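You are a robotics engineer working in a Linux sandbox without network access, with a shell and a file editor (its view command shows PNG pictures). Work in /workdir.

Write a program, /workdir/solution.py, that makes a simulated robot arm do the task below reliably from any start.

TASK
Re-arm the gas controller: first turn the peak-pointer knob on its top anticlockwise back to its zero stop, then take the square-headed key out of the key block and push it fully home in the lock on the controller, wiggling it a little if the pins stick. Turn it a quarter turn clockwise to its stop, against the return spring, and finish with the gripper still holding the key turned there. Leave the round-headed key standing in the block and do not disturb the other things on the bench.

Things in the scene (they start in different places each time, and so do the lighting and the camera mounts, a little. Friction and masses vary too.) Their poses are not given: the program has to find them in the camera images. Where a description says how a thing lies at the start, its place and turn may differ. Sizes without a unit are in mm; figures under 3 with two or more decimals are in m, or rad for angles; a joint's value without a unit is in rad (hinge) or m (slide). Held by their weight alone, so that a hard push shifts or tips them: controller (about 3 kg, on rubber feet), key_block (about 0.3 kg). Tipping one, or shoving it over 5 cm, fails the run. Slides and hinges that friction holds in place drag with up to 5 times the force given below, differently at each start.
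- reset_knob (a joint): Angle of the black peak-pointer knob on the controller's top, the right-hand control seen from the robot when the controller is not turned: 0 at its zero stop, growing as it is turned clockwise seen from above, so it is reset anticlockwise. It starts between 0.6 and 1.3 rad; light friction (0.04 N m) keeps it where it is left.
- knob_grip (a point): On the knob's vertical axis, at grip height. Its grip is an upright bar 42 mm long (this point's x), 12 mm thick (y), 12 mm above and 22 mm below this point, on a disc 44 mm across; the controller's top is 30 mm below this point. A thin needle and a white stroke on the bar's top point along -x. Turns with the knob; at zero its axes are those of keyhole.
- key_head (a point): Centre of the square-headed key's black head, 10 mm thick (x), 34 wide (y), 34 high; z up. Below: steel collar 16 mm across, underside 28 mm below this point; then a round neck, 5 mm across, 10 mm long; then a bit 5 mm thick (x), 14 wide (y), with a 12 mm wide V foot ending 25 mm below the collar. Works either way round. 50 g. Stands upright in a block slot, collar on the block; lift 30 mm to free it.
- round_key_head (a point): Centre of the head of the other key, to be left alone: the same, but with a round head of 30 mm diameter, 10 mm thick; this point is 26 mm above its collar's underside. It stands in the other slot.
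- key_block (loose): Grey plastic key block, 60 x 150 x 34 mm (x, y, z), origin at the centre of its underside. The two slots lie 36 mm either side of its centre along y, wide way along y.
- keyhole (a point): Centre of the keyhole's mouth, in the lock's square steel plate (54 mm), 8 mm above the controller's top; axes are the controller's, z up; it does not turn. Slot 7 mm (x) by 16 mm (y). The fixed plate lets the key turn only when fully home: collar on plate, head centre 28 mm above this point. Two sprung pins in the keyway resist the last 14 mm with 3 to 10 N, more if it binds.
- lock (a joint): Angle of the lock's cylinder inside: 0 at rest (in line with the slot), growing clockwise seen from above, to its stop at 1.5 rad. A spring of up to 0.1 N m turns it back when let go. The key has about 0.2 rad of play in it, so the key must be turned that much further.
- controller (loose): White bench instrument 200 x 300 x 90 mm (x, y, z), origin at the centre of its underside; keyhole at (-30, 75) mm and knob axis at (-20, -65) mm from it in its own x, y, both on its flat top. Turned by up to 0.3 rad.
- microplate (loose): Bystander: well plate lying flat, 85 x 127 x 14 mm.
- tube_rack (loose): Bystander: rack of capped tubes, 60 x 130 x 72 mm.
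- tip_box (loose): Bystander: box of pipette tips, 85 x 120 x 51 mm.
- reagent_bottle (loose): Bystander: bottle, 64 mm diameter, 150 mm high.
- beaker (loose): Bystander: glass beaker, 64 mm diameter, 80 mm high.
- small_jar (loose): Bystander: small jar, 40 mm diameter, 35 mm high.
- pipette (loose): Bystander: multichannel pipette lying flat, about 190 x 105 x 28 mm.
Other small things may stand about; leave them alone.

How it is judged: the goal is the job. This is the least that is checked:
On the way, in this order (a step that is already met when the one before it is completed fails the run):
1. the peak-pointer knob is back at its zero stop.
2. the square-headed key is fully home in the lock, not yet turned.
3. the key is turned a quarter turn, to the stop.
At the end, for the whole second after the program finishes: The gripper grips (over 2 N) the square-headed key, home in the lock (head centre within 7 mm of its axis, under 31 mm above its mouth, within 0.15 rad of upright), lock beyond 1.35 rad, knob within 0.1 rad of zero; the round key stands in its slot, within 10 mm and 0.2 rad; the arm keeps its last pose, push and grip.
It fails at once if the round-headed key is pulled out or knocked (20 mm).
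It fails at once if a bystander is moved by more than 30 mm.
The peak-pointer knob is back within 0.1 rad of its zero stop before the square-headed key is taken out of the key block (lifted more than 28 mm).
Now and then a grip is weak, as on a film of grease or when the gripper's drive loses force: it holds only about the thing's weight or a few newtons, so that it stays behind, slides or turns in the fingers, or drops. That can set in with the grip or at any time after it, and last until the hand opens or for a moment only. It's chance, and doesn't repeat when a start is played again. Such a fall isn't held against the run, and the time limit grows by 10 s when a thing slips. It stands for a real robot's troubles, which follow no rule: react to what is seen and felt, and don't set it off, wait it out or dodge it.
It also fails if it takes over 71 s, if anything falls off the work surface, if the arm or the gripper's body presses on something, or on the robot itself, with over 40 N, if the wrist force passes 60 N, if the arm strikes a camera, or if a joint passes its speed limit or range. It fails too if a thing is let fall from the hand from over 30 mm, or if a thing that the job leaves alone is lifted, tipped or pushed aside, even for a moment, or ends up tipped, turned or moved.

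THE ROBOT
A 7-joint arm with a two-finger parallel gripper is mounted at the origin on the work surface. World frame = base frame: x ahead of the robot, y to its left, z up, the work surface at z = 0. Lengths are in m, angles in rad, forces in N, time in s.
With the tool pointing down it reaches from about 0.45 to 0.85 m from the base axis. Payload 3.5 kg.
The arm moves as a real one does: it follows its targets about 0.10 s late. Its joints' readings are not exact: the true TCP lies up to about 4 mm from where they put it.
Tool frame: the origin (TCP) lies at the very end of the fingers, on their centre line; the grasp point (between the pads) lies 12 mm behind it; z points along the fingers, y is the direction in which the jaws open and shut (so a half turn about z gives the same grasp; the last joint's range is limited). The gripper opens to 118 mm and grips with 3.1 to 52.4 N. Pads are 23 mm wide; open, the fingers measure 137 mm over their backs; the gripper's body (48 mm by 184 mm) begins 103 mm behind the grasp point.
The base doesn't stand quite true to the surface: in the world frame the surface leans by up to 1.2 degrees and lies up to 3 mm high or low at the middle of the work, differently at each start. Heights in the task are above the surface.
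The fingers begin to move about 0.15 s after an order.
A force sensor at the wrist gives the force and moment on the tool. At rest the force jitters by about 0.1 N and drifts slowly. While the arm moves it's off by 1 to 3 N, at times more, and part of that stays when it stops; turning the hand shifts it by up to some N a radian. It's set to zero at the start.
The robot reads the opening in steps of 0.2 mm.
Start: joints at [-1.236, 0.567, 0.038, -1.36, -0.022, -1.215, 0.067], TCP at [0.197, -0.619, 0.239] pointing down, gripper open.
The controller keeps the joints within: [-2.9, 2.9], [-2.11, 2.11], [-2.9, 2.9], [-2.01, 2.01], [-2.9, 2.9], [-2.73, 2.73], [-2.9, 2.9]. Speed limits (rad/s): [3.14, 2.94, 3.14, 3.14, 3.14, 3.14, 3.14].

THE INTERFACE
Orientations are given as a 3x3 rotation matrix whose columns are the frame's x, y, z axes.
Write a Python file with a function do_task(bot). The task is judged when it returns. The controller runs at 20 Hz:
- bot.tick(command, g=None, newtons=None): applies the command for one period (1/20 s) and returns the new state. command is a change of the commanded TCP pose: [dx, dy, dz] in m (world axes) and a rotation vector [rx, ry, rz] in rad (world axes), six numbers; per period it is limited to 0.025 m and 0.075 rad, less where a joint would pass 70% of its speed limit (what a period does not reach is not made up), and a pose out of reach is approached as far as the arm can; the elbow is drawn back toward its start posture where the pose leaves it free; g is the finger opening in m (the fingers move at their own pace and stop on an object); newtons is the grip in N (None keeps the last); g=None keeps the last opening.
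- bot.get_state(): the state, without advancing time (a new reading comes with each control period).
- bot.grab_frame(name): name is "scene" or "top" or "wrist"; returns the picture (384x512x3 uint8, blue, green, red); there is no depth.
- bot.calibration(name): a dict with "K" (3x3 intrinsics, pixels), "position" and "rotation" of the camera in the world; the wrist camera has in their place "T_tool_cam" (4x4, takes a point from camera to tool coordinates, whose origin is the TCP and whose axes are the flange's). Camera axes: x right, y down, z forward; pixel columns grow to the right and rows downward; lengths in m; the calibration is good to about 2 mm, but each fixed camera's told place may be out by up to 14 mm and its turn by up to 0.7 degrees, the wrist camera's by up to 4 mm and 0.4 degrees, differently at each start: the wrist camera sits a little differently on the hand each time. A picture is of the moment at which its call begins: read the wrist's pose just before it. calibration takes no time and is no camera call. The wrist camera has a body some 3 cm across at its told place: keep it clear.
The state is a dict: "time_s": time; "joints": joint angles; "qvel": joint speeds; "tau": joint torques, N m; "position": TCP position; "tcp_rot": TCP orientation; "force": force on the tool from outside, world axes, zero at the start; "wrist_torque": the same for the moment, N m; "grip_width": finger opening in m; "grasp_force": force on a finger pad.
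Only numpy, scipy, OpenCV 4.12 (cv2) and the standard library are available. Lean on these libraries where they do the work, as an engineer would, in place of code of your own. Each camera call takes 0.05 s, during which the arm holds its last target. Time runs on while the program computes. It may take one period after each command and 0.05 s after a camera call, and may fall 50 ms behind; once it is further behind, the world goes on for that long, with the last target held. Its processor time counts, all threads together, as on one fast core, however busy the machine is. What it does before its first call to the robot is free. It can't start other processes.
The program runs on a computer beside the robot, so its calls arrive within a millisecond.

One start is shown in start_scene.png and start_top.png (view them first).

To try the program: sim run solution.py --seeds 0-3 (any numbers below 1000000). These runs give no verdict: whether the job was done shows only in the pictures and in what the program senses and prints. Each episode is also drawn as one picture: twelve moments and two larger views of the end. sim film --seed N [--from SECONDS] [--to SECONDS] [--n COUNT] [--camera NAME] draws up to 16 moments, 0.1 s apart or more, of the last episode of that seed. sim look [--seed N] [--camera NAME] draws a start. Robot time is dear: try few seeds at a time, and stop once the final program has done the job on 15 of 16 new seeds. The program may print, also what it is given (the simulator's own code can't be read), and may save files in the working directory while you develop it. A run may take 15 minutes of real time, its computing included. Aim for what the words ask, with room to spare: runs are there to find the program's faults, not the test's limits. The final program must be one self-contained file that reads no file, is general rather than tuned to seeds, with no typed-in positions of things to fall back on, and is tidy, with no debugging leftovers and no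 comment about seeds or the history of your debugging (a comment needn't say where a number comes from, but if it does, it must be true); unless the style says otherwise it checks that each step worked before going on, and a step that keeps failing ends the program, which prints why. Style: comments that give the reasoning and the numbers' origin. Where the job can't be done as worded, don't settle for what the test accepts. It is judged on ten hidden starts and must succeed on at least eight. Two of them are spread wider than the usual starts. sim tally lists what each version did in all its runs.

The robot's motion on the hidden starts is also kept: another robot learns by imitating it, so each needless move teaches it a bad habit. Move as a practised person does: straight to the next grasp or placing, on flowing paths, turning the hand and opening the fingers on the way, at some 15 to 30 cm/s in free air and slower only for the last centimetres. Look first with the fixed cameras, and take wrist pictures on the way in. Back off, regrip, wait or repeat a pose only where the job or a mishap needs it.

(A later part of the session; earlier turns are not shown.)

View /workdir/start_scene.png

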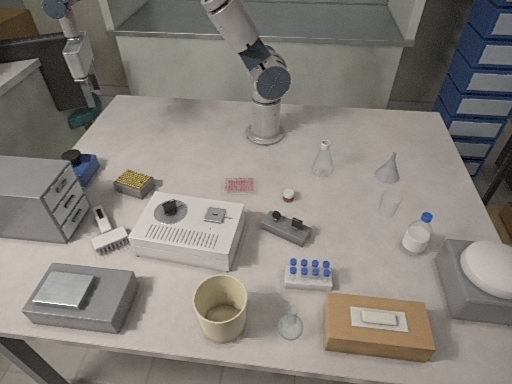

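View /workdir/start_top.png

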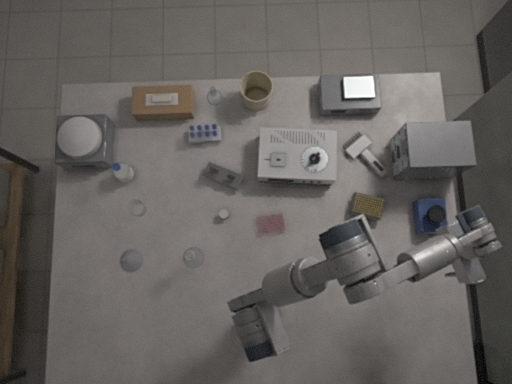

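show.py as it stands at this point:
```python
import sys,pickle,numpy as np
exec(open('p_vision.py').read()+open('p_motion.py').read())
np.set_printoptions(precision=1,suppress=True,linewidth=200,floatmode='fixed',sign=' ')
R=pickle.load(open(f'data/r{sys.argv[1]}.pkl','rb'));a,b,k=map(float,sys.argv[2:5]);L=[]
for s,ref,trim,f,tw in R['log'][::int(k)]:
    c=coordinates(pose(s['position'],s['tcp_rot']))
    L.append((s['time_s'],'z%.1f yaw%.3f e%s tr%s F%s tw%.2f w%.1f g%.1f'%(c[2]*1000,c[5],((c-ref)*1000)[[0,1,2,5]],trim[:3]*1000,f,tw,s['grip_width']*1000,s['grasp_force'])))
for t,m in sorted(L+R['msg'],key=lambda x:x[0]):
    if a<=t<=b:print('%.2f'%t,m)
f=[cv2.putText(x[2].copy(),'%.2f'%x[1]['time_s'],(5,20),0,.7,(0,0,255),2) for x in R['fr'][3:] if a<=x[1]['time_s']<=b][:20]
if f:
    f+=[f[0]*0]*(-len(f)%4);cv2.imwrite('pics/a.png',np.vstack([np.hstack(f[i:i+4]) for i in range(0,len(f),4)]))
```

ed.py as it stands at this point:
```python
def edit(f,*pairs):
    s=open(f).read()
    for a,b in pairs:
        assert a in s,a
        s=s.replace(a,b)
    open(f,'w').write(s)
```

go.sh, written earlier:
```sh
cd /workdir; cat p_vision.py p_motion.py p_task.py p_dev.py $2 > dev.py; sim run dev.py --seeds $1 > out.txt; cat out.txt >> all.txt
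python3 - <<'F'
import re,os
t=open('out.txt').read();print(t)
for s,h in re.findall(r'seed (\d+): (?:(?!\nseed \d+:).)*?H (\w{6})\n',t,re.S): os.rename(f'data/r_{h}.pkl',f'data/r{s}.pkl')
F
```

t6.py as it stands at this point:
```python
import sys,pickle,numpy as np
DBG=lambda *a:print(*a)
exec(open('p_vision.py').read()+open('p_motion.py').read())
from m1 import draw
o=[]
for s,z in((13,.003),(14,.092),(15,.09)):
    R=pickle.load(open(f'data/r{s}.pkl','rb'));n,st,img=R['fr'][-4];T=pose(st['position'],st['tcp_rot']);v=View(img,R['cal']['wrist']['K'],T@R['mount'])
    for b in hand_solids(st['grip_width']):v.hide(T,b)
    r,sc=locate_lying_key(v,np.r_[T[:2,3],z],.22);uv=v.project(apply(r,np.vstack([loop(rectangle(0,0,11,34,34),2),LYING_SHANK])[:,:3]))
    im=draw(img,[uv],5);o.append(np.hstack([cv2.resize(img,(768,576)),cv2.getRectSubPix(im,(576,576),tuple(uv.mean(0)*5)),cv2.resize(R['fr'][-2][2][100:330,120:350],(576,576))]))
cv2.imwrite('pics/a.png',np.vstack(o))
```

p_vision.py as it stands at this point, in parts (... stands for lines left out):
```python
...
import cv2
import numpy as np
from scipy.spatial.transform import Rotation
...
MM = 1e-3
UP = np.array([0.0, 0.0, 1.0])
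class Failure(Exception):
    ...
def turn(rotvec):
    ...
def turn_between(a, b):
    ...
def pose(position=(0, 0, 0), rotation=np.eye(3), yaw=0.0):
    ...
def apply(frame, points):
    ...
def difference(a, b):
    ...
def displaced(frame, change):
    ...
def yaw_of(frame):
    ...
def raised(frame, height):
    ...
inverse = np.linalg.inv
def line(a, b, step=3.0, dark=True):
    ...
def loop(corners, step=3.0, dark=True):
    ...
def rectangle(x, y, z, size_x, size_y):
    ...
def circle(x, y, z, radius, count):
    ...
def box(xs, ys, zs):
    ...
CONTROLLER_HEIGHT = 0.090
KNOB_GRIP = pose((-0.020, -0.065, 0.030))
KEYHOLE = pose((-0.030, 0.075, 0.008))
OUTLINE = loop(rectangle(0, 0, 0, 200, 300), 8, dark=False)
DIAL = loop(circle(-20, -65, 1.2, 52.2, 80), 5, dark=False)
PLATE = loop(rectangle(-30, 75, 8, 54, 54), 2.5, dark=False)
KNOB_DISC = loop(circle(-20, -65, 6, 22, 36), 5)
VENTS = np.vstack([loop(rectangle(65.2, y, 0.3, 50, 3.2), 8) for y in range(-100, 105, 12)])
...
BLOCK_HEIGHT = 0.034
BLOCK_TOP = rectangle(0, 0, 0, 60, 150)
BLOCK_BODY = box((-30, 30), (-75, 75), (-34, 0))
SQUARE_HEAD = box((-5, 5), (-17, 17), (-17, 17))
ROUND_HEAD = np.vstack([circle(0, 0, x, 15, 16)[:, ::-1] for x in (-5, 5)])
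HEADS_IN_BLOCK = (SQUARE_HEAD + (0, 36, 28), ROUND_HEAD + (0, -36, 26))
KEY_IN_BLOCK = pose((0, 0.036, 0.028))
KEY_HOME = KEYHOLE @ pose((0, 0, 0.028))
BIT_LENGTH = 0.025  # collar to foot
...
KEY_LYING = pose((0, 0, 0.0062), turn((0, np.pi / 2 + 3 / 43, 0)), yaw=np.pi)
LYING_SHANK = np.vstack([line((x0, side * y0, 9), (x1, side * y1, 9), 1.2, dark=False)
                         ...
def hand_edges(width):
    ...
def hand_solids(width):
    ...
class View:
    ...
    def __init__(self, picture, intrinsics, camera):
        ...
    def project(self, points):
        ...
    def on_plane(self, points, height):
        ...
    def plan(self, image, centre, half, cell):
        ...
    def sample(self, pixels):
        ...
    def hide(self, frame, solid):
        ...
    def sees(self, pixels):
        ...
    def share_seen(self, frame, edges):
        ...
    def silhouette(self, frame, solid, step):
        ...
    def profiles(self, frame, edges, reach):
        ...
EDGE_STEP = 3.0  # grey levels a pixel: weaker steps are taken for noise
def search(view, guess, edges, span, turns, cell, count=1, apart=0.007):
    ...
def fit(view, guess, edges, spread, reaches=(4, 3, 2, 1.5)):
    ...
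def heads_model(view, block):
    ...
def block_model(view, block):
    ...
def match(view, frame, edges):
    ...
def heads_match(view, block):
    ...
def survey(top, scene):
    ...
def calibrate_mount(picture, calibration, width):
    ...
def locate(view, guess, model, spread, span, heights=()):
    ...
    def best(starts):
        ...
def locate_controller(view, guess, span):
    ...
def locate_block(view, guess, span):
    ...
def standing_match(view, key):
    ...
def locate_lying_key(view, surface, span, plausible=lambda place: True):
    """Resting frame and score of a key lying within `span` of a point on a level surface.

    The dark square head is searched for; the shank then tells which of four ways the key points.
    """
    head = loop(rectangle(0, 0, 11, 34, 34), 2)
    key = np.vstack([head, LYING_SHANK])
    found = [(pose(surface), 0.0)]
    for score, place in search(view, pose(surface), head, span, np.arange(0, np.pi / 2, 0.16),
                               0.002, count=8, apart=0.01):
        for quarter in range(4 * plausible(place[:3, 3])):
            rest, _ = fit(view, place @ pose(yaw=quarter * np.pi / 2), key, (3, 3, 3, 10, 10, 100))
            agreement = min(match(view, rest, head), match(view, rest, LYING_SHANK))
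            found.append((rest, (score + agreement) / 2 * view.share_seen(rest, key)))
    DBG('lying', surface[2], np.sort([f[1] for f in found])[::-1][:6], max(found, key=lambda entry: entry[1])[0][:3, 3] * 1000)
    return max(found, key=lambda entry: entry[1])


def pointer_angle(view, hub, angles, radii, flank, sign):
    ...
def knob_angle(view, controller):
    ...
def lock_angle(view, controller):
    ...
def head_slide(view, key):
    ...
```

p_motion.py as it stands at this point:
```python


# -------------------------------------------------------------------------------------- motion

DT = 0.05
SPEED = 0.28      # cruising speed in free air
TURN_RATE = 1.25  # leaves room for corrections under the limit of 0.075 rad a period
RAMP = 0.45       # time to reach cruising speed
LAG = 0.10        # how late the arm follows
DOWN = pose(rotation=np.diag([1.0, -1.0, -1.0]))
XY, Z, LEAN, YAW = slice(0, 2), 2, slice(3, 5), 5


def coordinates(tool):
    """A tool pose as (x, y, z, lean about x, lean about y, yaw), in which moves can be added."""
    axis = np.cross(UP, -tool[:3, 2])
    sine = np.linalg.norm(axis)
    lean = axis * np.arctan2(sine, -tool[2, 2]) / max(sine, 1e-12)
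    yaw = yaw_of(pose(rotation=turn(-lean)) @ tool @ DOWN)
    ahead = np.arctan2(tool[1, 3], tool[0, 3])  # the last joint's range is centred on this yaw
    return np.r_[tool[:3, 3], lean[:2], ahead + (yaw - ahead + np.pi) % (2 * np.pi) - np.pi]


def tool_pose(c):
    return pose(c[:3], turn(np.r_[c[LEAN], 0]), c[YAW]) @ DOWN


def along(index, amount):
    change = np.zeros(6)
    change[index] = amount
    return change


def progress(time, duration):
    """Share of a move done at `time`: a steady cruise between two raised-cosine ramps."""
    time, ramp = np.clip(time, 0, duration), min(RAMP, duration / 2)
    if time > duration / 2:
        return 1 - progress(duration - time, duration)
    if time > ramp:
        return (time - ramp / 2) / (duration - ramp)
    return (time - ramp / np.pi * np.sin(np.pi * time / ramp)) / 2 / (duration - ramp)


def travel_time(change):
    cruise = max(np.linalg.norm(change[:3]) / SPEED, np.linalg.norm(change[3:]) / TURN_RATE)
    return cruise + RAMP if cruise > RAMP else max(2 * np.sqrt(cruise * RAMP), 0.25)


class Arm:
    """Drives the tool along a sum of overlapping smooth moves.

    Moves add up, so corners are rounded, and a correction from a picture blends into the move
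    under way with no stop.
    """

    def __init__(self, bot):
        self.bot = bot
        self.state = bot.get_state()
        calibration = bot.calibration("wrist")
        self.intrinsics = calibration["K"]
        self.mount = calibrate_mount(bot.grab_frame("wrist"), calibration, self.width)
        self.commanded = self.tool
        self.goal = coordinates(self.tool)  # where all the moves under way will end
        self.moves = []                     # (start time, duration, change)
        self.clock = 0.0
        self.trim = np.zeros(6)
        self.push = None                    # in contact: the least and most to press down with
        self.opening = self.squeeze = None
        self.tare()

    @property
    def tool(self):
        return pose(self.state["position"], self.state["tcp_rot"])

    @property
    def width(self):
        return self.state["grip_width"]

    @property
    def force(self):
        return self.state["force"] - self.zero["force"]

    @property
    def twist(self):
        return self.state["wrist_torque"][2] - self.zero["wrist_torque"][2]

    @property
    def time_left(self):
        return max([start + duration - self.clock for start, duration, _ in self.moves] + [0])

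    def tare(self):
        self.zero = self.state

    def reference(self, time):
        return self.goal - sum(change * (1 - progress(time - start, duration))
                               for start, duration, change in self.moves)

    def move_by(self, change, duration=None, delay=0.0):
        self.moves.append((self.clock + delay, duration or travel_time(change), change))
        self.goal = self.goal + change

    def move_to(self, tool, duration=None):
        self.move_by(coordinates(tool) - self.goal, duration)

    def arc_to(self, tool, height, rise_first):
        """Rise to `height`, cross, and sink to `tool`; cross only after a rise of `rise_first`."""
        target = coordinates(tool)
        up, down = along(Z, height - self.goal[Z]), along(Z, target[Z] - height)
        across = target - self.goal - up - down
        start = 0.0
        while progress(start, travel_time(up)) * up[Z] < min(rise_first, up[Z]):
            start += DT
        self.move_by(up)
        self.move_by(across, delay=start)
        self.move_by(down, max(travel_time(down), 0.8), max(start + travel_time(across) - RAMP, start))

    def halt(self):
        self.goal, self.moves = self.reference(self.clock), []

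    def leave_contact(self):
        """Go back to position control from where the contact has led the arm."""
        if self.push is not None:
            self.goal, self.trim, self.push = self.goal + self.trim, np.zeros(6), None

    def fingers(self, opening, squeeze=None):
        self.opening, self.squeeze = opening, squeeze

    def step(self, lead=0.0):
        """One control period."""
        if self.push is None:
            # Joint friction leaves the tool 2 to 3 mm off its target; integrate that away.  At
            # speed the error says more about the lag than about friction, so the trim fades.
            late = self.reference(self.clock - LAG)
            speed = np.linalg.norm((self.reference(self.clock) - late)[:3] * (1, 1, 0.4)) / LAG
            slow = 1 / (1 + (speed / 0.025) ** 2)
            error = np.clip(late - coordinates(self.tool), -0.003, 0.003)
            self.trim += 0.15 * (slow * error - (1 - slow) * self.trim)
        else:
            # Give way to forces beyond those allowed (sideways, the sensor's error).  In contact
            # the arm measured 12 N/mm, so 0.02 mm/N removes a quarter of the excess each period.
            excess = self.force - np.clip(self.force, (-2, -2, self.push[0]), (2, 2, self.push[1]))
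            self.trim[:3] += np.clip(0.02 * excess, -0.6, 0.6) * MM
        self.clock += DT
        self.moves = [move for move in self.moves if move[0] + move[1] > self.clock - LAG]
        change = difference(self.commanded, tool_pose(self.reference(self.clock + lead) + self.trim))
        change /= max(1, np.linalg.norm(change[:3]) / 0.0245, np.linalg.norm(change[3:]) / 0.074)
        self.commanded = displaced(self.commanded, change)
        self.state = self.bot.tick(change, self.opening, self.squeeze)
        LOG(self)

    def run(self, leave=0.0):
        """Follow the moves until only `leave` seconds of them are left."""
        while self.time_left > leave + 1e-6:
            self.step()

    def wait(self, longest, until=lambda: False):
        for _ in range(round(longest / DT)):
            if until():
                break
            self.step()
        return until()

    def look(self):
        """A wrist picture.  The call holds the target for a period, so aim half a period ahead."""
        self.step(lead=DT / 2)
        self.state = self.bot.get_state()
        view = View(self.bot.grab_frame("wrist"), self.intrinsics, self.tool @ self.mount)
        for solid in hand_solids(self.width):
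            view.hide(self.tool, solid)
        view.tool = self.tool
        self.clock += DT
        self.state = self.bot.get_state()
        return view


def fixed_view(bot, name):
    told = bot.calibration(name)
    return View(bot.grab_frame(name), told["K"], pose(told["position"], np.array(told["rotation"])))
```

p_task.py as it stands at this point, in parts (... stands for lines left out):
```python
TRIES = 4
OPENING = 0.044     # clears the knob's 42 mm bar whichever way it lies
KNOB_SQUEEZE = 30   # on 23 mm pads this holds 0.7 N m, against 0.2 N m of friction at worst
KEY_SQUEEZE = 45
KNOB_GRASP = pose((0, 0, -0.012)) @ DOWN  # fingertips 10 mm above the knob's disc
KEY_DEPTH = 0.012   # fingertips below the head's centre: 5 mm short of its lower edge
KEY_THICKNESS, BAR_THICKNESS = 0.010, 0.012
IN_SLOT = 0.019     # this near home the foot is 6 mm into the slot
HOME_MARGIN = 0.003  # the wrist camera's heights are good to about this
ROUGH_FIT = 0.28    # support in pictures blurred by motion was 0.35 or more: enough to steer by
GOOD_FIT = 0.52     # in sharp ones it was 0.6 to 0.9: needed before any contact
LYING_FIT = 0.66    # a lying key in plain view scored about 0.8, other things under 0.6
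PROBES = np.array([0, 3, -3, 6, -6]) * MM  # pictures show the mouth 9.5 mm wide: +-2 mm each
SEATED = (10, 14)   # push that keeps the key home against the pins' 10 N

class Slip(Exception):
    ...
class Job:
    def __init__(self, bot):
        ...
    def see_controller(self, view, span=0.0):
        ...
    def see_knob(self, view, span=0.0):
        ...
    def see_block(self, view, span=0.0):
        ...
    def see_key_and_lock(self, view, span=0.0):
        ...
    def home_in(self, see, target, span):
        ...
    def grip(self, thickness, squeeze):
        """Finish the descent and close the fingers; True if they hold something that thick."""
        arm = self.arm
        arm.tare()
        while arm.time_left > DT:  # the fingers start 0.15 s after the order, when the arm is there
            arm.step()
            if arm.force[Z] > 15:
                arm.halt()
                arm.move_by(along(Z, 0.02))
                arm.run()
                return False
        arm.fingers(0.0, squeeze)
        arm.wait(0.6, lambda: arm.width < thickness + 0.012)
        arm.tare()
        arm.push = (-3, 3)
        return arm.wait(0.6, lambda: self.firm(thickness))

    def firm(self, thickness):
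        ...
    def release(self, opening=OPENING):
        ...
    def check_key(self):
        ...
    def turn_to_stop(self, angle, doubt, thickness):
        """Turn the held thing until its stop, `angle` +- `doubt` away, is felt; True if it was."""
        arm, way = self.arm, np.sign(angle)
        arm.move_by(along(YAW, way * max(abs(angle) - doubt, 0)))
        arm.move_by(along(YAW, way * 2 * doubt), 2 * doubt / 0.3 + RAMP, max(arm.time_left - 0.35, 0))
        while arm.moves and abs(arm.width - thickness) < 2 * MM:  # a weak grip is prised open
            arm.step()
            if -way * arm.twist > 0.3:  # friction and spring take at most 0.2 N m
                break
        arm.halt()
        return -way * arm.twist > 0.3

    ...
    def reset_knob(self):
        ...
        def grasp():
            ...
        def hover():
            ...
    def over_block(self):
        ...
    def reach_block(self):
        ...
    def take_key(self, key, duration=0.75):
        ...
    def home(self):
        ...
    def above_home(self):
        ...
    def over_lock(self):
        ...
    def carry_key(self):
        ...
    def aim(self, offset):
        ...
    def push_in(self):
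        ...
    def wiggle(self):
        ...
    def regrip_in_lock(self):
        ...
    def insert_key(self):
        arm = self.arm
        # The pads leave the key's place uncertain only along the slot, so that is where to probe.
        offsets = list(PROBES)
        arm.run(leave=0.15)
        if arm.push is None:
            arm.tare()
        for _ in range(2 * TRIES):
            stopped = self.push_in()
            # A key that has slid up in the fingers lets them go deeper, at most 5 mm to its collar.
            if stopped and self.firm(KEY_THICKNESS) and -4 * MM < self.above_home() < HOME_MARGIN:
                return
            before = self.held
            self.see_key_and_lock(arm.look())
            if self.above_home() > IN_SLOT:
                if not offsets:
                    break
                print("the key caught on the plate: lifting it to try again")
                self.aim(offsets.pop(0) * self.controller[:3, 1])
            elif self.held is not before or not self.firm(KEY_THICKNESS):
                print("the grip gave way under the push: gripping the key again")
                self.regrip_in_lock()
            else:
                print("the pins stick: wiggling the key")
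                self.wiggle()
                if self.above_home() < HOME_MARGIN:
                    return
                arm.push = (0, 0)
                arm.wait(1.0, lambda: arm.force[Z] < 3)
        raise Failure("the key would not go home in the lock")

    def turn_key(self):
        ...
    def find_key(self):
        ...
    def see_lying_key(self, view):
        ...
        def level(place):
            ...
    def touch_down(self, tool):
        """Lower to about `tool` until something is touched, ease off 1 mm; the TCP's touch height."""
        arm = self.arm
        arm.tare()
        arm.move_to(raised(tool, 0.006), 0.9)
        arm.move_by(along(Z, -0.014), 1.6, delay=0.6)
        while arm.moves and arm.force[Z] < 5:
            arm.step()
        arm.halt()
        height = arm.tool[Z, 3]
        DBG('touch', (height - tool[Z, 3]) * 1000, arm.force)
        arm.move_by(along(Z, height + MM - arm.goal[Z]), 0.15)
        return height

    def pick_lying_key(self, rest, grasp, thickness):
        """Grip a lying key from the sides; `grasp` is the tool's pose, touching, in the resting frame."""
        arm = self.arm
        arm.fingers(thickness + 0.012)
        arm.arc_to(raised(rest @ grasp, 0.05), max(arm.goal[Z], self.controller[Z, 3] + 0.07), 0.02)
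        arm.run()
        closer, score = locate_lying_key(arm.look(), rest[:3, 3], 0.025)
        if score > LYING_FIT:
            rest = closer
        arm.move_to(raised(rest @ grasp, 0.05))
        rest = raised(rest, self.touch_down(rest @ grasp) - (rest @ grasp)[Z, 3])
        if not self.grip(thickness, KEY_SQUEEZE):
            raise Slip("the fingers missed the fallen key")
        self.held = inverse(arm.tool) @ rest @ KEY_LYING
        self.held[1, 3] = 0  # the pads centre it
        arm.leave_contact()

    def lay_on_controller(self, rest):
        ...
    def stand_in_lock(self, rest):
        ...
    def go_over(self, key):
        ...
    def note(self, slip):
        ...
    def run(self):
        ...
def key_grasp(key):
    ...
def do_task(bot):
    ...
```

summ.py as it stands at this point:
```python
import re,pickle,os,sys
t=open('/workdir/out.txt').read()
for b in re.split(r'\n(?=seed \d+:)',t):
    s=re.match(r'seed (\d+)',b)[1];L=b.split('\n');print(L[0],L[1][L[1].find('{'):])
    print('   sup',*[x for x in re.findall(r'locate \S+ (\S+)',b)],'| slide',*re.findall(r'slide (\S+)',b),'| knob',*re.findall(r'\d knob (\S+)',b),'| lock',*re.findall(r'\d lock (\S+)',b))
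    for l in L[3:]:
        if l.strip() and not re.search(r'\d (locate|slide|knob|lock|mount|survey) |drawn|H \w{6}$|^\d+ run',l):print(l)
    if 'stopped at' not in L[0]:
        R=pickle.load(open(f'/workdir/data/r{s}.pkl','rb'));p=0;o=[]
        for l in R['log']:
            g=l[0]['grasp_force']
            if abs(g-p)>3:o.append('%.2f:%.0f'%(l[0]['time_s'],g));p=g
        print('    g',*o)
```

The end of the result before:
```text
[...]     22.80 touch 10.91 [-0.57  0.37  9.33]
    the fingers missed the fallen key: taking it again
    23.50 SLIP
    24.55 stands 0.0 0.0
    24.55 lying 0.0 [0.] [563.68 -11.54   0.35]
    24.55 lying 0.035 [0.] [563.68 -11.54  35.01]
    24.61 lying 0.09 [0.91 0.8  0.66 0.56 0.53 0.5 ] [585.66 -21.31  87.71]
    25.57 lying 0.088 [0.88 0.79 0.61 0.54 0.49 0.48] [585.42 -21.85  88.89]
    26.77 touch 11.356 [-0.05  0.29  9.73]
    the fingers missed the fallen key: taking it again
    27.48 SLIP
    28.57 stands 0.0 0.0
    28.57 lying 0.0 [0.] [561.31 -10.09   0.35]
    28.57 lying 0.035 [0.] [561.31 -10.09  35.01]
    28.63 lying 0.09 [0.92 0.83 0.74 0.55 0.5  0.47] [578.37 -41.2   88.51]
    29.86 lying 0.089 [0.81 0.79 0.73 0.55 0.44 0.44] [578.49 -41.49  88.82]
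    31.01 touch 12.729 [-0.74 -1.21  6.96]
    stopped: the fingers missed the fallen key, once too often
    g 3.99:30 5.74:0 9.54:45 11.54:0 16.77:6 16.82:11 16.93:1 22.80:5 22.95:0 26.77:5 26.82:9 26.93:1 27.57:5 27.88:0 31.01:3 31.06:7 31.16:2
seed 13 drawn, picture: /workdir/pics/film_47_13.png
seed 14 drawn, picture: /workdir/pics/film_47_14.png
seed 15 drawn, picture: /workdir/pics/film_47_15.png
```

```bash
cd /workdir; python3 show.py 13 10.5 33 1000 >/dev/null; cp pics/a.png pics/b.png; python3 show.py 15 12 31 1000 >/dev/null; python3 -c "
import cv2,numpy as np;cv2.imwrite('pics/b.png',np.vstack([cv2.imread('pics/b.png'),cv2.imread('pics/a.png')]))"; python3 show.py 14 14.6 17.3 2
```

View /workdir/pics/b.png

```text
14.64 z123.7 yaw1.784 e[ 0.0 -0.1  2.2 -0.3] tr[-0.2  0.7  0.3] F[-3.4 -1.2  1.5] tw-0.01 w9.8 g45.0
14.74 z122.4 yaw1.785 e[ 0.9  0.0  3.6 -0.2] tr[-0.2  0.7  0.3] F[-2.8 -0.9  2.2] tw-0.00 w9.8 g45.0
14.84 z120.8 yaw1.785 e[ 1.1  0.1  4.0 -0.1] tr[-0.3  0.7  0.3] F[-2.6 -0.5  3.2] tw-0.01 w9.8 g45.0
14.94 z118.4 yaw1.785 e[ 1.1  0.2  2.8 -0.1] tr[-0.3  0.7  0.3] F[-1.8 -0.5  2.0] tw-0.01 w9.8 g45.0
15.04 z117.1 yaw1.785 e[ 1.1  0.2  2.6  0.2] tr[-0.3  0.7  0.3] F[-5.6  1.3 22.0] tw0.00 w9.8 g45.0
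15.04 home [1.11 0.21 3.35] [-5.65  1.34 22.03]
15.14 slide 0.0 0.809
15.14 locate 0.0 0.851 [650.54 -27.5   93.12   1.05 -21.04] 0.213
15.19 z116.9 yaw1.785 e[ 1.4  0.2  3.7  0.4] tr[-0.5  0.7  0.6] F[-12.5   2.2  36.5] tw-0.01 w9.8 g45.0
15.29 z116.8 yaw1.787 e[ 1.4  0.2  3.6  1.5] tr[-0.9  0.7  1.3] F[-13.6   3.9  49.7] tw-0.02 w9.8 g45.0
15.39 z116.8 yaw1.799 e[ 1.3  0.2  3.7  1.1] tr[-1.4  0.8  2.2] F[-7.4  2.2 38.0] tw-0.07 w9.8 g45.0
15.49 z117.0 yaw1.819 e[ 1.1  0.1  3.8 -2.2] tr[-1.5  0.8  2.7] F[-3.9  0.7 31.1] tw-0.08 w9.8 g45.0
15.59 z117.0 yaw1.830 e[ 1.1  0.0  3.8 -4.5] tr[-1.6  0.8  2.9] F[-3.0  1.1 28.2] tw-0.08 w9.8 g45.0
15.69 z117.0 yaw1.829 e[ 1.0  0.0  3.9 -4.1] tr[-1.6  0.8  3.1] F[-2.9  1.0 26.5] tw-0.05 w9.8 g45.0
15.79 z117.0 yaw1.805 e[ 1.1  0.0  3.9 -3.9] tr[-1.7  0.8  3.2] F[-2.6  1.3 26.5] tw0.03 w9.8 g45.0
15.89 z117.2 yaw1.766 e[ 1.0 -0.2  4.0  5.3] tr[-1.7  0.8  3.2] F[-0.3  2.1 16.7] tw0.04 w9.8 g45.0
15.99 z117.2 yaw1.744 e[ 0.9 -0.4  4.1  8.1] tr[-1.7  0.8  3.1] F[  0.2   2.0  11.3] tw0.03 w9.8 g45.0
16.09 z117.2 yaw1.741 e[ 0.9 -0.4  4.1  5.2] tr[-1.7  0.8  2.8] F[  0.2   1.9  11.6] tw0.04 w9.8 g45.0
16.19 z117.0 yaw1.764 e[ 1.1 -0.4  3.8  3.5] tr[-1.7  0.8  2.7] F[-3.8  2.5 31.2] tw-0.05 w9.8 g45.0
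16.29 z117.0 yaw1.806 e[ 1.2 -0.4  3.9 -2.3] tr[-1.7  0.8  3.0] F[-2.2  0.3 27.3] tw-0.04 w9.8 g45.0
16.39 z117.1 yaw1.827 e[ 1.1 -0.5  3.9 -6.5] tr[-1.8  0.8  3.1] F[-2.2  0.1 25.5] tw-0.07 w9.8 g45.0
16.49 z117.1 yaw1.830 e[ 1.1 -0.5  3.9 -4.3] tr[-1.8  0.8  3.2] F[-2.2  0.1 25.5] tw-0.07 w9.8 g45.0
16.59 z117.1 yaw1.819 e[ 1.1 -0.5  3.9 -2.7] tr[-1.8  0.8  3.2] F[-2.0  0.6 25.6] tw-0.01 w9.8 g45.0
16.69 z117.1 yaw1.801 e[ 1.1 -0.5  3.9  3.2] tr[-1.8  0.8  3.3] F[-1.4  0.4 25.5] tw0.04 w9.8 g45.0
16.79 z117.1 yaw1.791 e[ 1.1 -0.5  3.9  5.6] tr[-1.8  0.8  3.6] F[-1.6  0.3 25.5] tw0.05 w9.8 g45.0
16.89 z117.1 yaw1.785 e[ 1.1 -0.5  3.9  1.2] tr[-1.8  0.8  4.0] F[-1.3 -0.2 25.7] tw0.04 w9.8 g45.0
16.99 z117.1 yaw1.766 e[ 1.1 -0.5  3.9 -2.8] tr[-1.8  0.8  4.5] F[-1.2  2.0 24.6] tw0.05 w9.8 g45.0
17.09 z117.4 yaw1.709 e[ 0.5 -0.7  4.2 -7.4] tr[-1.8  0.8  4.7] F[ 4.6  0.1  3.0] tw0.02 w9.8 g45.0
17.19 z117.5 yaw1.614 e[-0.4 -1.0  4.3 -9.2] tr[-1.6  0.8  4.4] F[ 7.3  0.9  1.0] tw0.07 w9.8 g45.1
17.29 z117.3 yaw1.497 e[ 0.1 -1.0  4.1 -6.7] tr[-1.5  0.8  4.1] F[  0.8   2.2  10.5] tw0.07 w9.8 g45.0
```

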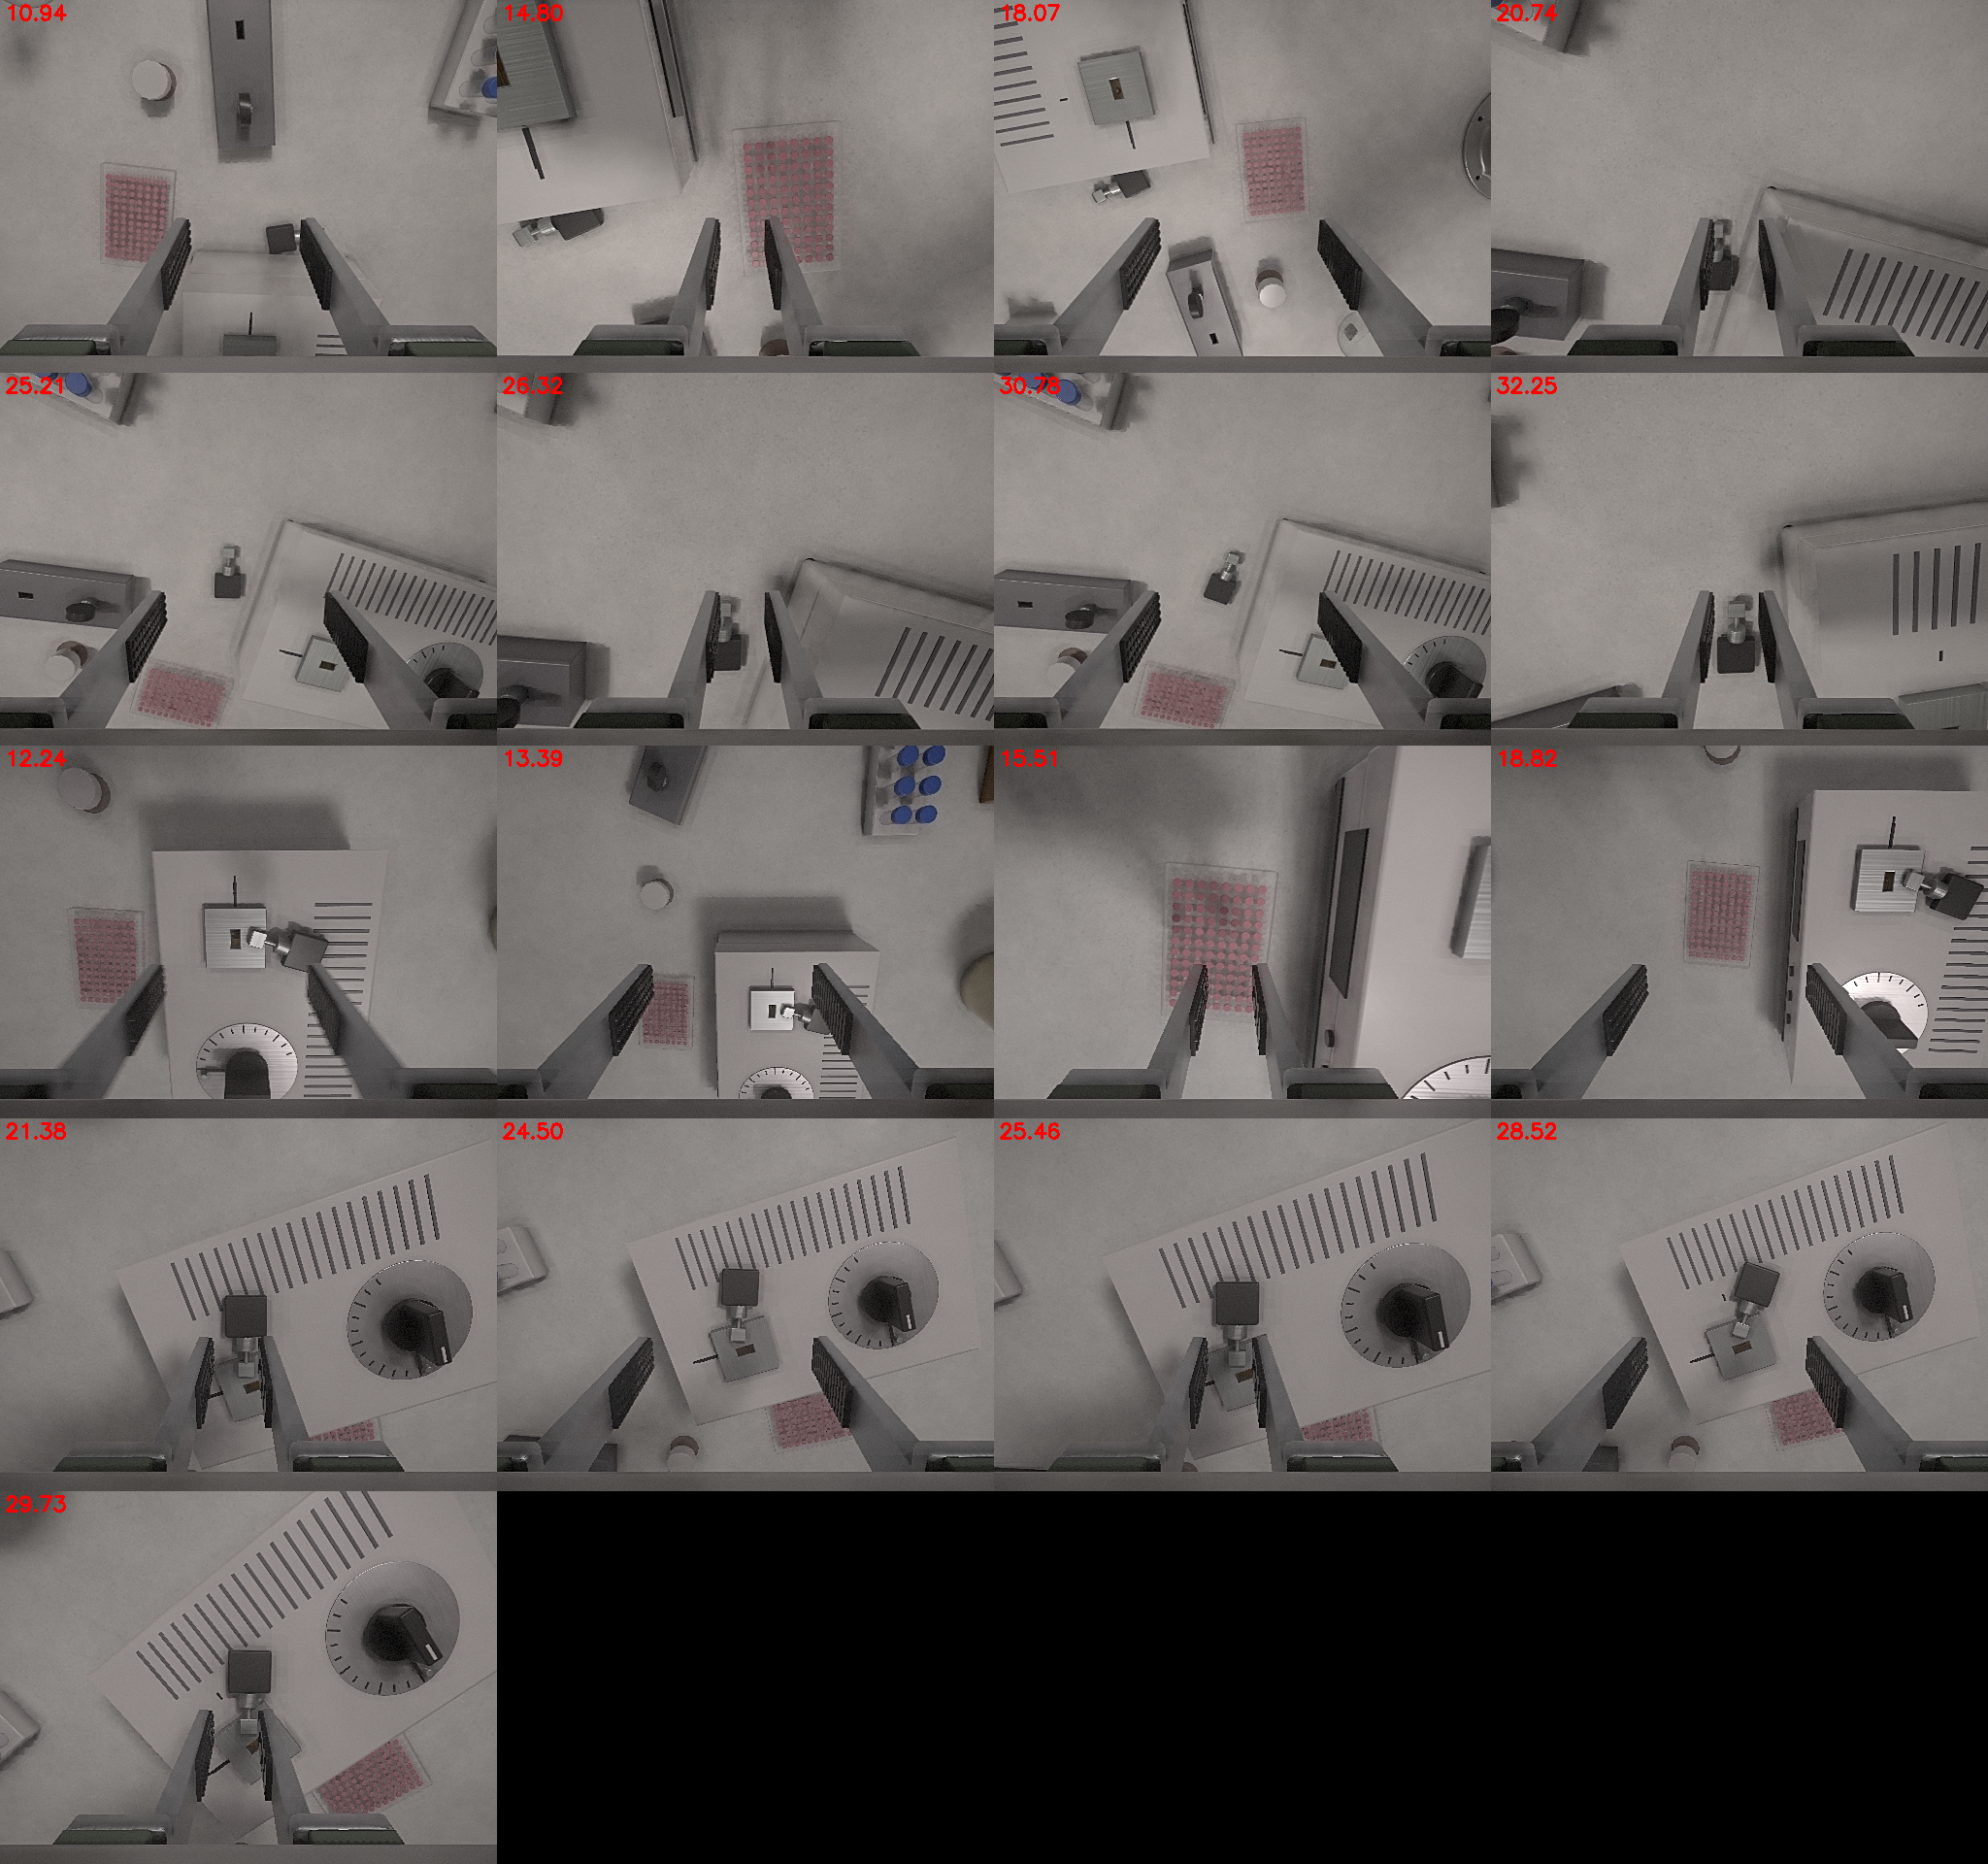

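```bash
cd /workdir; python3 - <<'E'
from ed import edit
edit('p_vision.py',('''        for quarter in range(4 * plausible(place[:3, 3])):
''','''        face, around = (view.sample(view.project(apply(place, ring[None, :, :3]))) for ring in
                        (loop(rectangle(0, 0, 11, 24, 24), 2), loop(rectangle(0, 0, 11, 52, 52), 2)))
        if np.percentile(face, 90) > 0.7 * np.percentile(around, 75) or face.std() > 6:
            continue  # the head is dark and plain, unlike the well plate or the vents
        if not plausible(place[:3, 3]):
            continue
        for quarter in range(4):
'''),("(3, 3, 3, 10, 10, 100))\n            agree","(3, 3, 1, 1, 1, 100))\n            agree"),("count=8, apart=0.01","count=12, apart=0.01"))
edit('p_motion.py',('''            error = np.clip(late - coordinates(self.tool), -0.003, 0.003)
            self.trim += 0.15 * (slow * error - (1 - slow) * self.trim)
''','''            error = late - coordinates(self.tool)
            if np.linalg.norm(self.state["force"]) < 10:  # never wind up against an obstacle
                trim = self.trim + 0.15 * (slow * np.clip(error, -0.003, 0.003) - (1 - slow) * self.trim)
                self.trim = np.clip(trim, -FRICTION_ERROR, FRICTION_ERROR)
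                # Larger errors are commands cut short by a joint limit: make them up for good.
                lost = error - np.clip(error, -2.5 * FRICTION_ERROR, 2.5 * FRICTION_ERROR)
                self.make_up += 0.15 * lost + trim - self.trim
'''),("self.reference(self.clock + lead) + self.trim))","target))"),
("        change = difference(self.commanded,","        target = self.reference(self.clock + lead) + self.trim + self.make_up\n        change = difference(self.commanded,"),
("        self.trim = np.zeros(6)\n","        self.trim, self.make_up = np.zeros(6), np.zeros(6)\n"),
("DOWN = pose","FRICTION_ERROR = np.repeat([0.003, 0.01], 3)  # what joint friction leaves, from logged moves\nDOWN = pose"),
('''    def leave_contact(''','''    def press_here(self, push):
        """Stop on what was just met.  The target has run ahead; draw it back to 0.5 mm deep."""
        self.halt()
        self.goal[Z] = max(self.goal[Z], self.tool[Z, 3] - 0.5 * MM - self.trim[Z])
        self.push = push

    def leave_contact('''))
edit('p_task.py',('''        arm.halt()
        arm.push = SEATED
''','''        arm.press_here(SEATED)
'''),("HOME_MARGIN = 0.003  # the wrist camera's heights are good to about this","HOME_MARGIN = 0.004  # the key was felt home up to 3.4 mm from where the camera put it"),("last 3 mm","last 4 mm"),
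("-4 * MM < self.above_home() < HOME_MARGIN","abs(self.above_home()) < HOME_MARGIN"),
("            # A key that has slid up in the fingers lets them go deeper, at most 5 mm to its collar.\n",""),
('''raised(tool, 0.006), 0.9)
        arm.move_by(along(Z, -0.014), 1.6, delay=0.6)
        while arm.moves and arm.force[Z] < 5:''','''raised(tool, 0.013), 2 * travel_time(along(Z, tool[Z, 3] - arm.goal[Z])))
        arm.move_by(along(Z, -0.024), 2.0, delay=arm.time_left - 0.3)
        while arm.moves and arm.force[Z] < 6:'''),
('''arm.goal[Z]), 0.15)
''','''arm.goal[Z]), 0.1)
        arm.wait(0.3)
'''),
('''        arm.fingers(thickness + 0.012)
        arm.arc_to(raised(rest @ grasp, 0.05), max(arm.goal[Z], self.controller[Z, 3] + 0.07), 0.02)
        arm.run()
        closer, score = locate_lying_key(arm.look(), rest[:3, 3], 0.025)
        if score > LYING_FIT:
            rest = closer
        arm.move_to(raised(rest @ grasp, 0.05))
''','''        height = self.controller[Z, 3] + 0.065  # above the knob
        arm.arc_to(raised(rest @ grasp, height - rest[Z, 3]), max(arm.goal[Z], height), 0.02)
        arm.wait(0.5, lambda: arm.tool[Z, 3] > height - 0.015)
        arm.fingers(0.07)  # out of the camera's way
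        arm.run()
        rest, score = locate_lying_key(arm.look(), rest[:3, 3], 0.025)
        if score < LYING_FIT:
            raise Slip("the fallen key is not where it seemed to be")
        arm.fingers(thickness + 0.012)
        arm.move_to(raised(rest @ grasp, height - rest[Z, 3]))
'''))
E
cat > t7.py <<'E'
import sys,pickle,numpy as np
np.set_printoptions(precision=2,suppress=True,linewidth=200)
DBG=lambda *a:print('  ',*a)
exec(open('p_vision.py').read()+open('p_motion.py').read())
for s in(13,15):
  R=pickle.load(open(f'data/r{s}.pkl','rb'))
  for n,st,img in R['fr'][3:-3]:
    if st['grip_width']<.07:continue
    T=pose(st['position'],st['tcp_rot']);v=View(img,R['cal']['wrist']['K'],T@R['mount']);print(s,round(st['time_s'],1))
    for b in hand_solids(st['grip_width']):v.hide(T,b)
    for z in (0.002,.09)[:1+(s==15)]:locate_lying_key(v,np.r_[T[:2,3],z],.22)
R=pickle.load(open(f'data/r14.pkl','rb'))
for s,ref,*_ in R['log'][125:205:4]:print(round(s['time_s'],2),s['position'],s['joints'],(coordinates(pose(s['position'],s['tcp_rot']))-ref)*1000)
E
python3 t7.py; bash go.sh 13-15 x_drop.py >/dev/null; python3 summ.py; grep drawn out.txt
```

```text
13 18.1
   lying 0.002 [0.] [388.71 -20.11   2.  ]
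13 25.2
   lying 0.002 [0.84 0.57 0.52 0.51 0.  ] [507.35 -28.39   0.75]
13 30.8
   lying 0.002 [0.88 0.6  0.53 0.53 0.  ] [503.04 -22.6    1.69]
15 12.2
   lying 0.002 [0.49 0.48 0.47 0.26 0.  ] [ 524.97 -208.67    1.83]
   lying 0.09 [0.63 0.63 0.52 0.33 0.  ] [ 530.13 -133.68   89.99]
15 13.4
   lying 0.002 [0.] [479.1  103.57   2.  ]
   lying 0.09 [0.] [479.1  103.57  90.  ]
15 18.8
   lying 0.002 [0.] [387.85 -65.46   2.  ]
   lying 0.09 [0.] [387.85 -65.46  90.  ]
15 24.5
   lying 0.002 [0.67 0.66 0.61 0.59 0.  ] [ 498.31 -171.32    1.8 ]
   lying 0.09 [0.91 0.8  0.65 0.53 0.  ] [585.89 -21.41  88.79]
15 28.5
   lying 0.002 [0.65 0.63 0.62 0.61 0.59 0.57] [ 495.72 -174.66    2.16]
   lying 0.09 [0.92 0.83 0.74 0.55 0.  ] [578.55 -41.24  89.26]
6.73 [ 0.64 -0.09  0.17] [-0.24  0.57  0.24 -1.54 -0.15 -1.01 -0.25] [  3.4   -0.33   3.94  -1.17 -10.71   4.75]
6.93 [ 0.61 -0.06  0.17] [-0.21  0.52  0.24 -1.64 -0.14 -0.97 -0.33] [-0.38 -2.31  2.65 -2.45 -0.42  1.89]
7.13 [ 0.57 -0.02  0.17] [-0.16  0.45  0.25 -1.76 -0.14 -0.92 -0.43] [-0.21 -3.56  3.62 -3.47 -1.54 -1.93]
7.33 [0.53 0.02 0.17] [-0.1   0.39  0.26 -1.87 -0.13 -0.88 -0.53] [ 0.12 -3.08  3.53 -2.74 -1.73 -1.91]
7.53 [0.49 0.06 0.17] [-0.01  0.33  0.26 -1.96 -0.12 -0.84 -0.62] [ 0.67  0.51  3.52  0.65 -2.08  4.55]
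7.73 [0.45 0.1  0.17] [ 0.24  0.31  0.06 -1.99 -0.03 -0.82 -0.79] [ 0.83  1.41  3.88  3.81 -2.19  5.08]
7.98 [0.41 0.15 0.17] [ 0.67  0.34 -0.3  -2.    0.13 -0.8  -1.01] [ 1.19  1.76  5.66  7.6  -6.   -0.34]
8.18 [0.39 0.17 0.15] [ 0.86  0.42 -0.49 -2.    0.28 -0.76 -1.18] [ 2.7   3.09  5.41 12.04 -5.97  1.11]
8.43 [0.4  0.17 0.11] [ 0.86  0.53 -0.53 -2.    0.4  -0.7  -1.3 ] [ 1.38  2.05  5.01  3.91 -4.41  3.49]
8.63 [0.4  0.17 0.09] [ 0.86  0.57 -0.54 -2.    0.47 -0.67 -1.37] [ 1.06  2.22  1.97  9.22 -0.78  1.41]
8.83 [0.4  0.17 0.07] [ 0.88  0.64 -0.59 -2.    0.58 -0.65 -1.47] [ 1.54  1.13  1.98  9.05 -1.42 -1.8 ]
9.03 [0.4  0.17 0.05] [ 0.89  0.69 -0.62 -2.    0.67 -0.64 -1.55] [ 0.97  0.47  1.43  5.74  0.78 -2.32]
9.23 [0.4  0.17 0.05] [ 0.9   0.7  -0.63 -2.    0.68 -0.64 -1.56] [ 0.31 -0.51  0.63  2.58 -0.89 -1.23]
9.43 [0.4  0.17 0.05] [ 0.9   0.7  -0.63 -2.    0.68 -0.64 -1.57] [ 0.81 -0.08  1.59  3.39 -1.3  -1.15]
9.63 [0.4  0.17 0.05] [ 0.91  0.7  -0.64 -2.    0.68 -0.64 -1.56] [ 0.08 -0.8  -0.58 -0.33 -1.92 -5.48]
9.83 [0.39 0.16 0.08] [ 0.96  0.66 -0.7  -1.98  0.63 -0.72 -1.51] [-3.82 -3.35 -2.01 -6.16  7.85 -6.35]
10.03 [0.4  0.16 0.14] [ 1.02  0.6  -0.78 -1.93  0.55 -0.83 -1.44] [-1.89 -2.48 -1.54 -1.97  3.62 -2.54]
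10.23 [0.42 0.15 0.17] [ 0.99  0.57 -0.8  -1.86  0.5  -0.91 -1.48] [-1.12 -0.72 -0.88  0.04 -0.55  3.6 ]
10.43 [0.46 0.12 0.18] [ 0.84  0.58 -0.74 -1.78  0.47 -0.94 -1.61] [-0.85 -1.37  2.03  1.78 -4.3  -1.73]
10.63 [0.51 0.09 0.17] [ 0.68  0.6  -0.66 -1.69  0.43 -0.97 -1.73] [-0.97 -1.79  1.5   0.25 -2.65 -3.22]
seed 13: stopped at 17.56 s: the force at the wrist passed 60 N (17.56 s, 0.27 s of it while the program computed) {'wrist_N': 61.03, 'joint_speed': 0.37}
   sup 0.817 0.839 0.833 0.735 0.769 | slide | knob 1.38 1.305 0.013 | lock
    9.24 held 0.455 0.543 -11.819
    10.14 drop [0.45 0.16 0.17]
    forced: taking it again
    10.44 SLIP
    10.99 stands 0.149 0.86
    10.99 lying 0.003 [0.56 0.51 0.5  0.47 0.  ] [508.13 -26.24   2.59]
    10.99 lying 0.037 [0.] [458.37  44.94  37.01]
    11.06 lying 0.092 [0.] [458.37  44.94  92.24]
    11.06 stands 0.0 0.0
    12.01 stands 0.0 0.0
    12.01 lying 0.003 [0.81 0.66 0.64 0.55 0.  ] [509.92 -31.36   2.52]
    12.01 lying 0.037 [0.] [477.72 -26.02  37.01]
    12.07 lying 0.092 [0.] [477.72 -26.02  92.24]
    14.12 lying 0.003 [0.74 0.61 0.58 0.49 0.  ] [510.25 -27.72   1.64]
    17.02 touch -0.187 [-1.69  0.09 17.16]
seed 14: ran (18.86 s, 0.51 s of it while the program computed) {'wrist_N': 26.72, 'joint_speed': 0.6}
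   sup 0.864 0.835 0.799 0.571 0.683 | slide | knob 1.055 1.088 -0.006 | lock
    9.46 held 0.309 0.159 -11.945
    10.51 drop [0.46 0.12 0.18]
    forced: taking it again
    10.81 SLIP
    11.36 stands 0.259 1.0
    11.36 lying 0.002 [0.] [562.66  67.64   1.98]
    11.36 lying 0.033 [0.] [562.66  67.64  32.8 ]
    11.43 lying 0.095 [0.82 0.64 0.55 0.5  0.  ] [556.27  19.73  93.67]
    12.88 lying 0.094 [0.] [556.27  19.73  93.67]
    the fallen key is not where it seemed to be: taking it again
    12.88 SLIP
    13.38 stands 0.189 0.08
    13.38 lying 0.002 [0.] [534.55  41.56   1.98]
    13.38 lying 0.033 [0.] [534.55  41.56  32.8 ]
    13.43 lying 0.095 [0.] [534.55  41.56  95.15]
    13.43 stands 0.227 0.87
    14.33 stands 0.195 1.0
    14.33 lying 0.002 [0.] [531.83  84.88   1.98]
    14.33 lying 0.033 [0.] [531.83  84.88  32.8 ]
    14.39 lying 0.095 [0.] [531.83  84.88  95.15]
    14.39 stands 0.069 1.0
    15.54 stands 0.0 0.0
    15.54 lying 0.002 [0.] [653.17 -28.47   1.98]
    15.54 lying 0.033 [0.] [653.17 -28.47  32.8 ]
    15.60 lying 0.095 [0.] [653.17 -28.47  95.15]
    15.60 stands 0.345 1.0
    17.35 stands 0.207 1.0
    17.35 lying 0.002 [0.] [410.76 200.21   1.98]
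    17.35 lying 0.033 [0.] [410.76 200.21  32.8 ]
    17.41 lying 0.095 [0.] [410.76 200.21  95.15]
    17.41 stands 0.0 0.0
    stopped: the key fell and is not to be seen
    g 4.46:30 6.11:0 9.46:45 10.71:0
seed 15: ran (40.59 s, 0.24 s of it while the program computed) {'wrist_N': 43.03, 'joint_speed': 0.45}
   sup 0.298 0.708 0.752 0.383 0.582 0.708 0.517 0.723 0.845 | slide 0.5 | knob 0.11 1.16 -0.003 | lock 1.515
    9.88 held 2.042 0.829 -11.729
    10.98 drop [0.45 0.24 0.17]
    forced: taking it again
    11.28 SLIP
    11.88 stands 0.173 0.19
    11.88 lying 0.002 [0.] [477.24 128.71   1.75]
    11.88 lying 0.038 [0.] [477.24 128.71  37.81]
    11.94 lying 0.09 [0.] [477.24 128.71  89.7 ]
    11.94 stands 0.173 0.25
    12.79 stands -0.006 0.11
    12.79 lying 0.002 [0.9  0.68 0.61 0.57 0.  ] [653.69  91.92   2.13]
    12.84 lying 0.038 [0.] [479.27 101.42  37.81]
    12.84 lying 0.09 [0.] [479.27 101.42  89.7 ]
    14.94 lying 0.002 [0.83 0.66 0.55 0.54 0.  ] [655.24  92.1    0.62]
    17.69 touch 1.924 [-2.85  1.02 12.1 ]
    22.69 touch -1.485 [-4.58  2.72 27.92]
    25.14 lying 0.092 [0.9  0.63 0.47 0.44 0.  ] [610.39  13.56  90.41]
    27.54 touch -3.317 [-1.66  3.24  6.87]
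    32.34 home [ 1.57 -0.28  4.49] [-0.31  0.4  15.83]
    36.19 held 0.132 0.267 -11.871
    36.84 home [ 1.4  -0.02  3.15] [-5.2   1.56 21.38]
    39.14 end True -1.828 [-1.48  2.11 10.18] 0.359
    done: the knob is at zero and the key is held at its stop
    g 3.98:30 5.73:0 9.88:45 11.18:0 17.69:6 17.74:10 17.84:13 17.99:16 18.24:56 18.39:51 18.44:15 18.49:45 22.69:57 22.74:61 22.79:65 22.84:60 22.89:56 23.19:9 23.34:4 23.39:0 27.54:3 27.69:7 28.09:53 28.29:48 32.54:0 36.19:44
seed 13 drawn, picture: /workdir/pics/film_50_13.png
seed 14 drawn, picture: /workdir/pics/film_50_14.png
seed 15 drawn, picture: /workdir/pics/film_50_15.png
```

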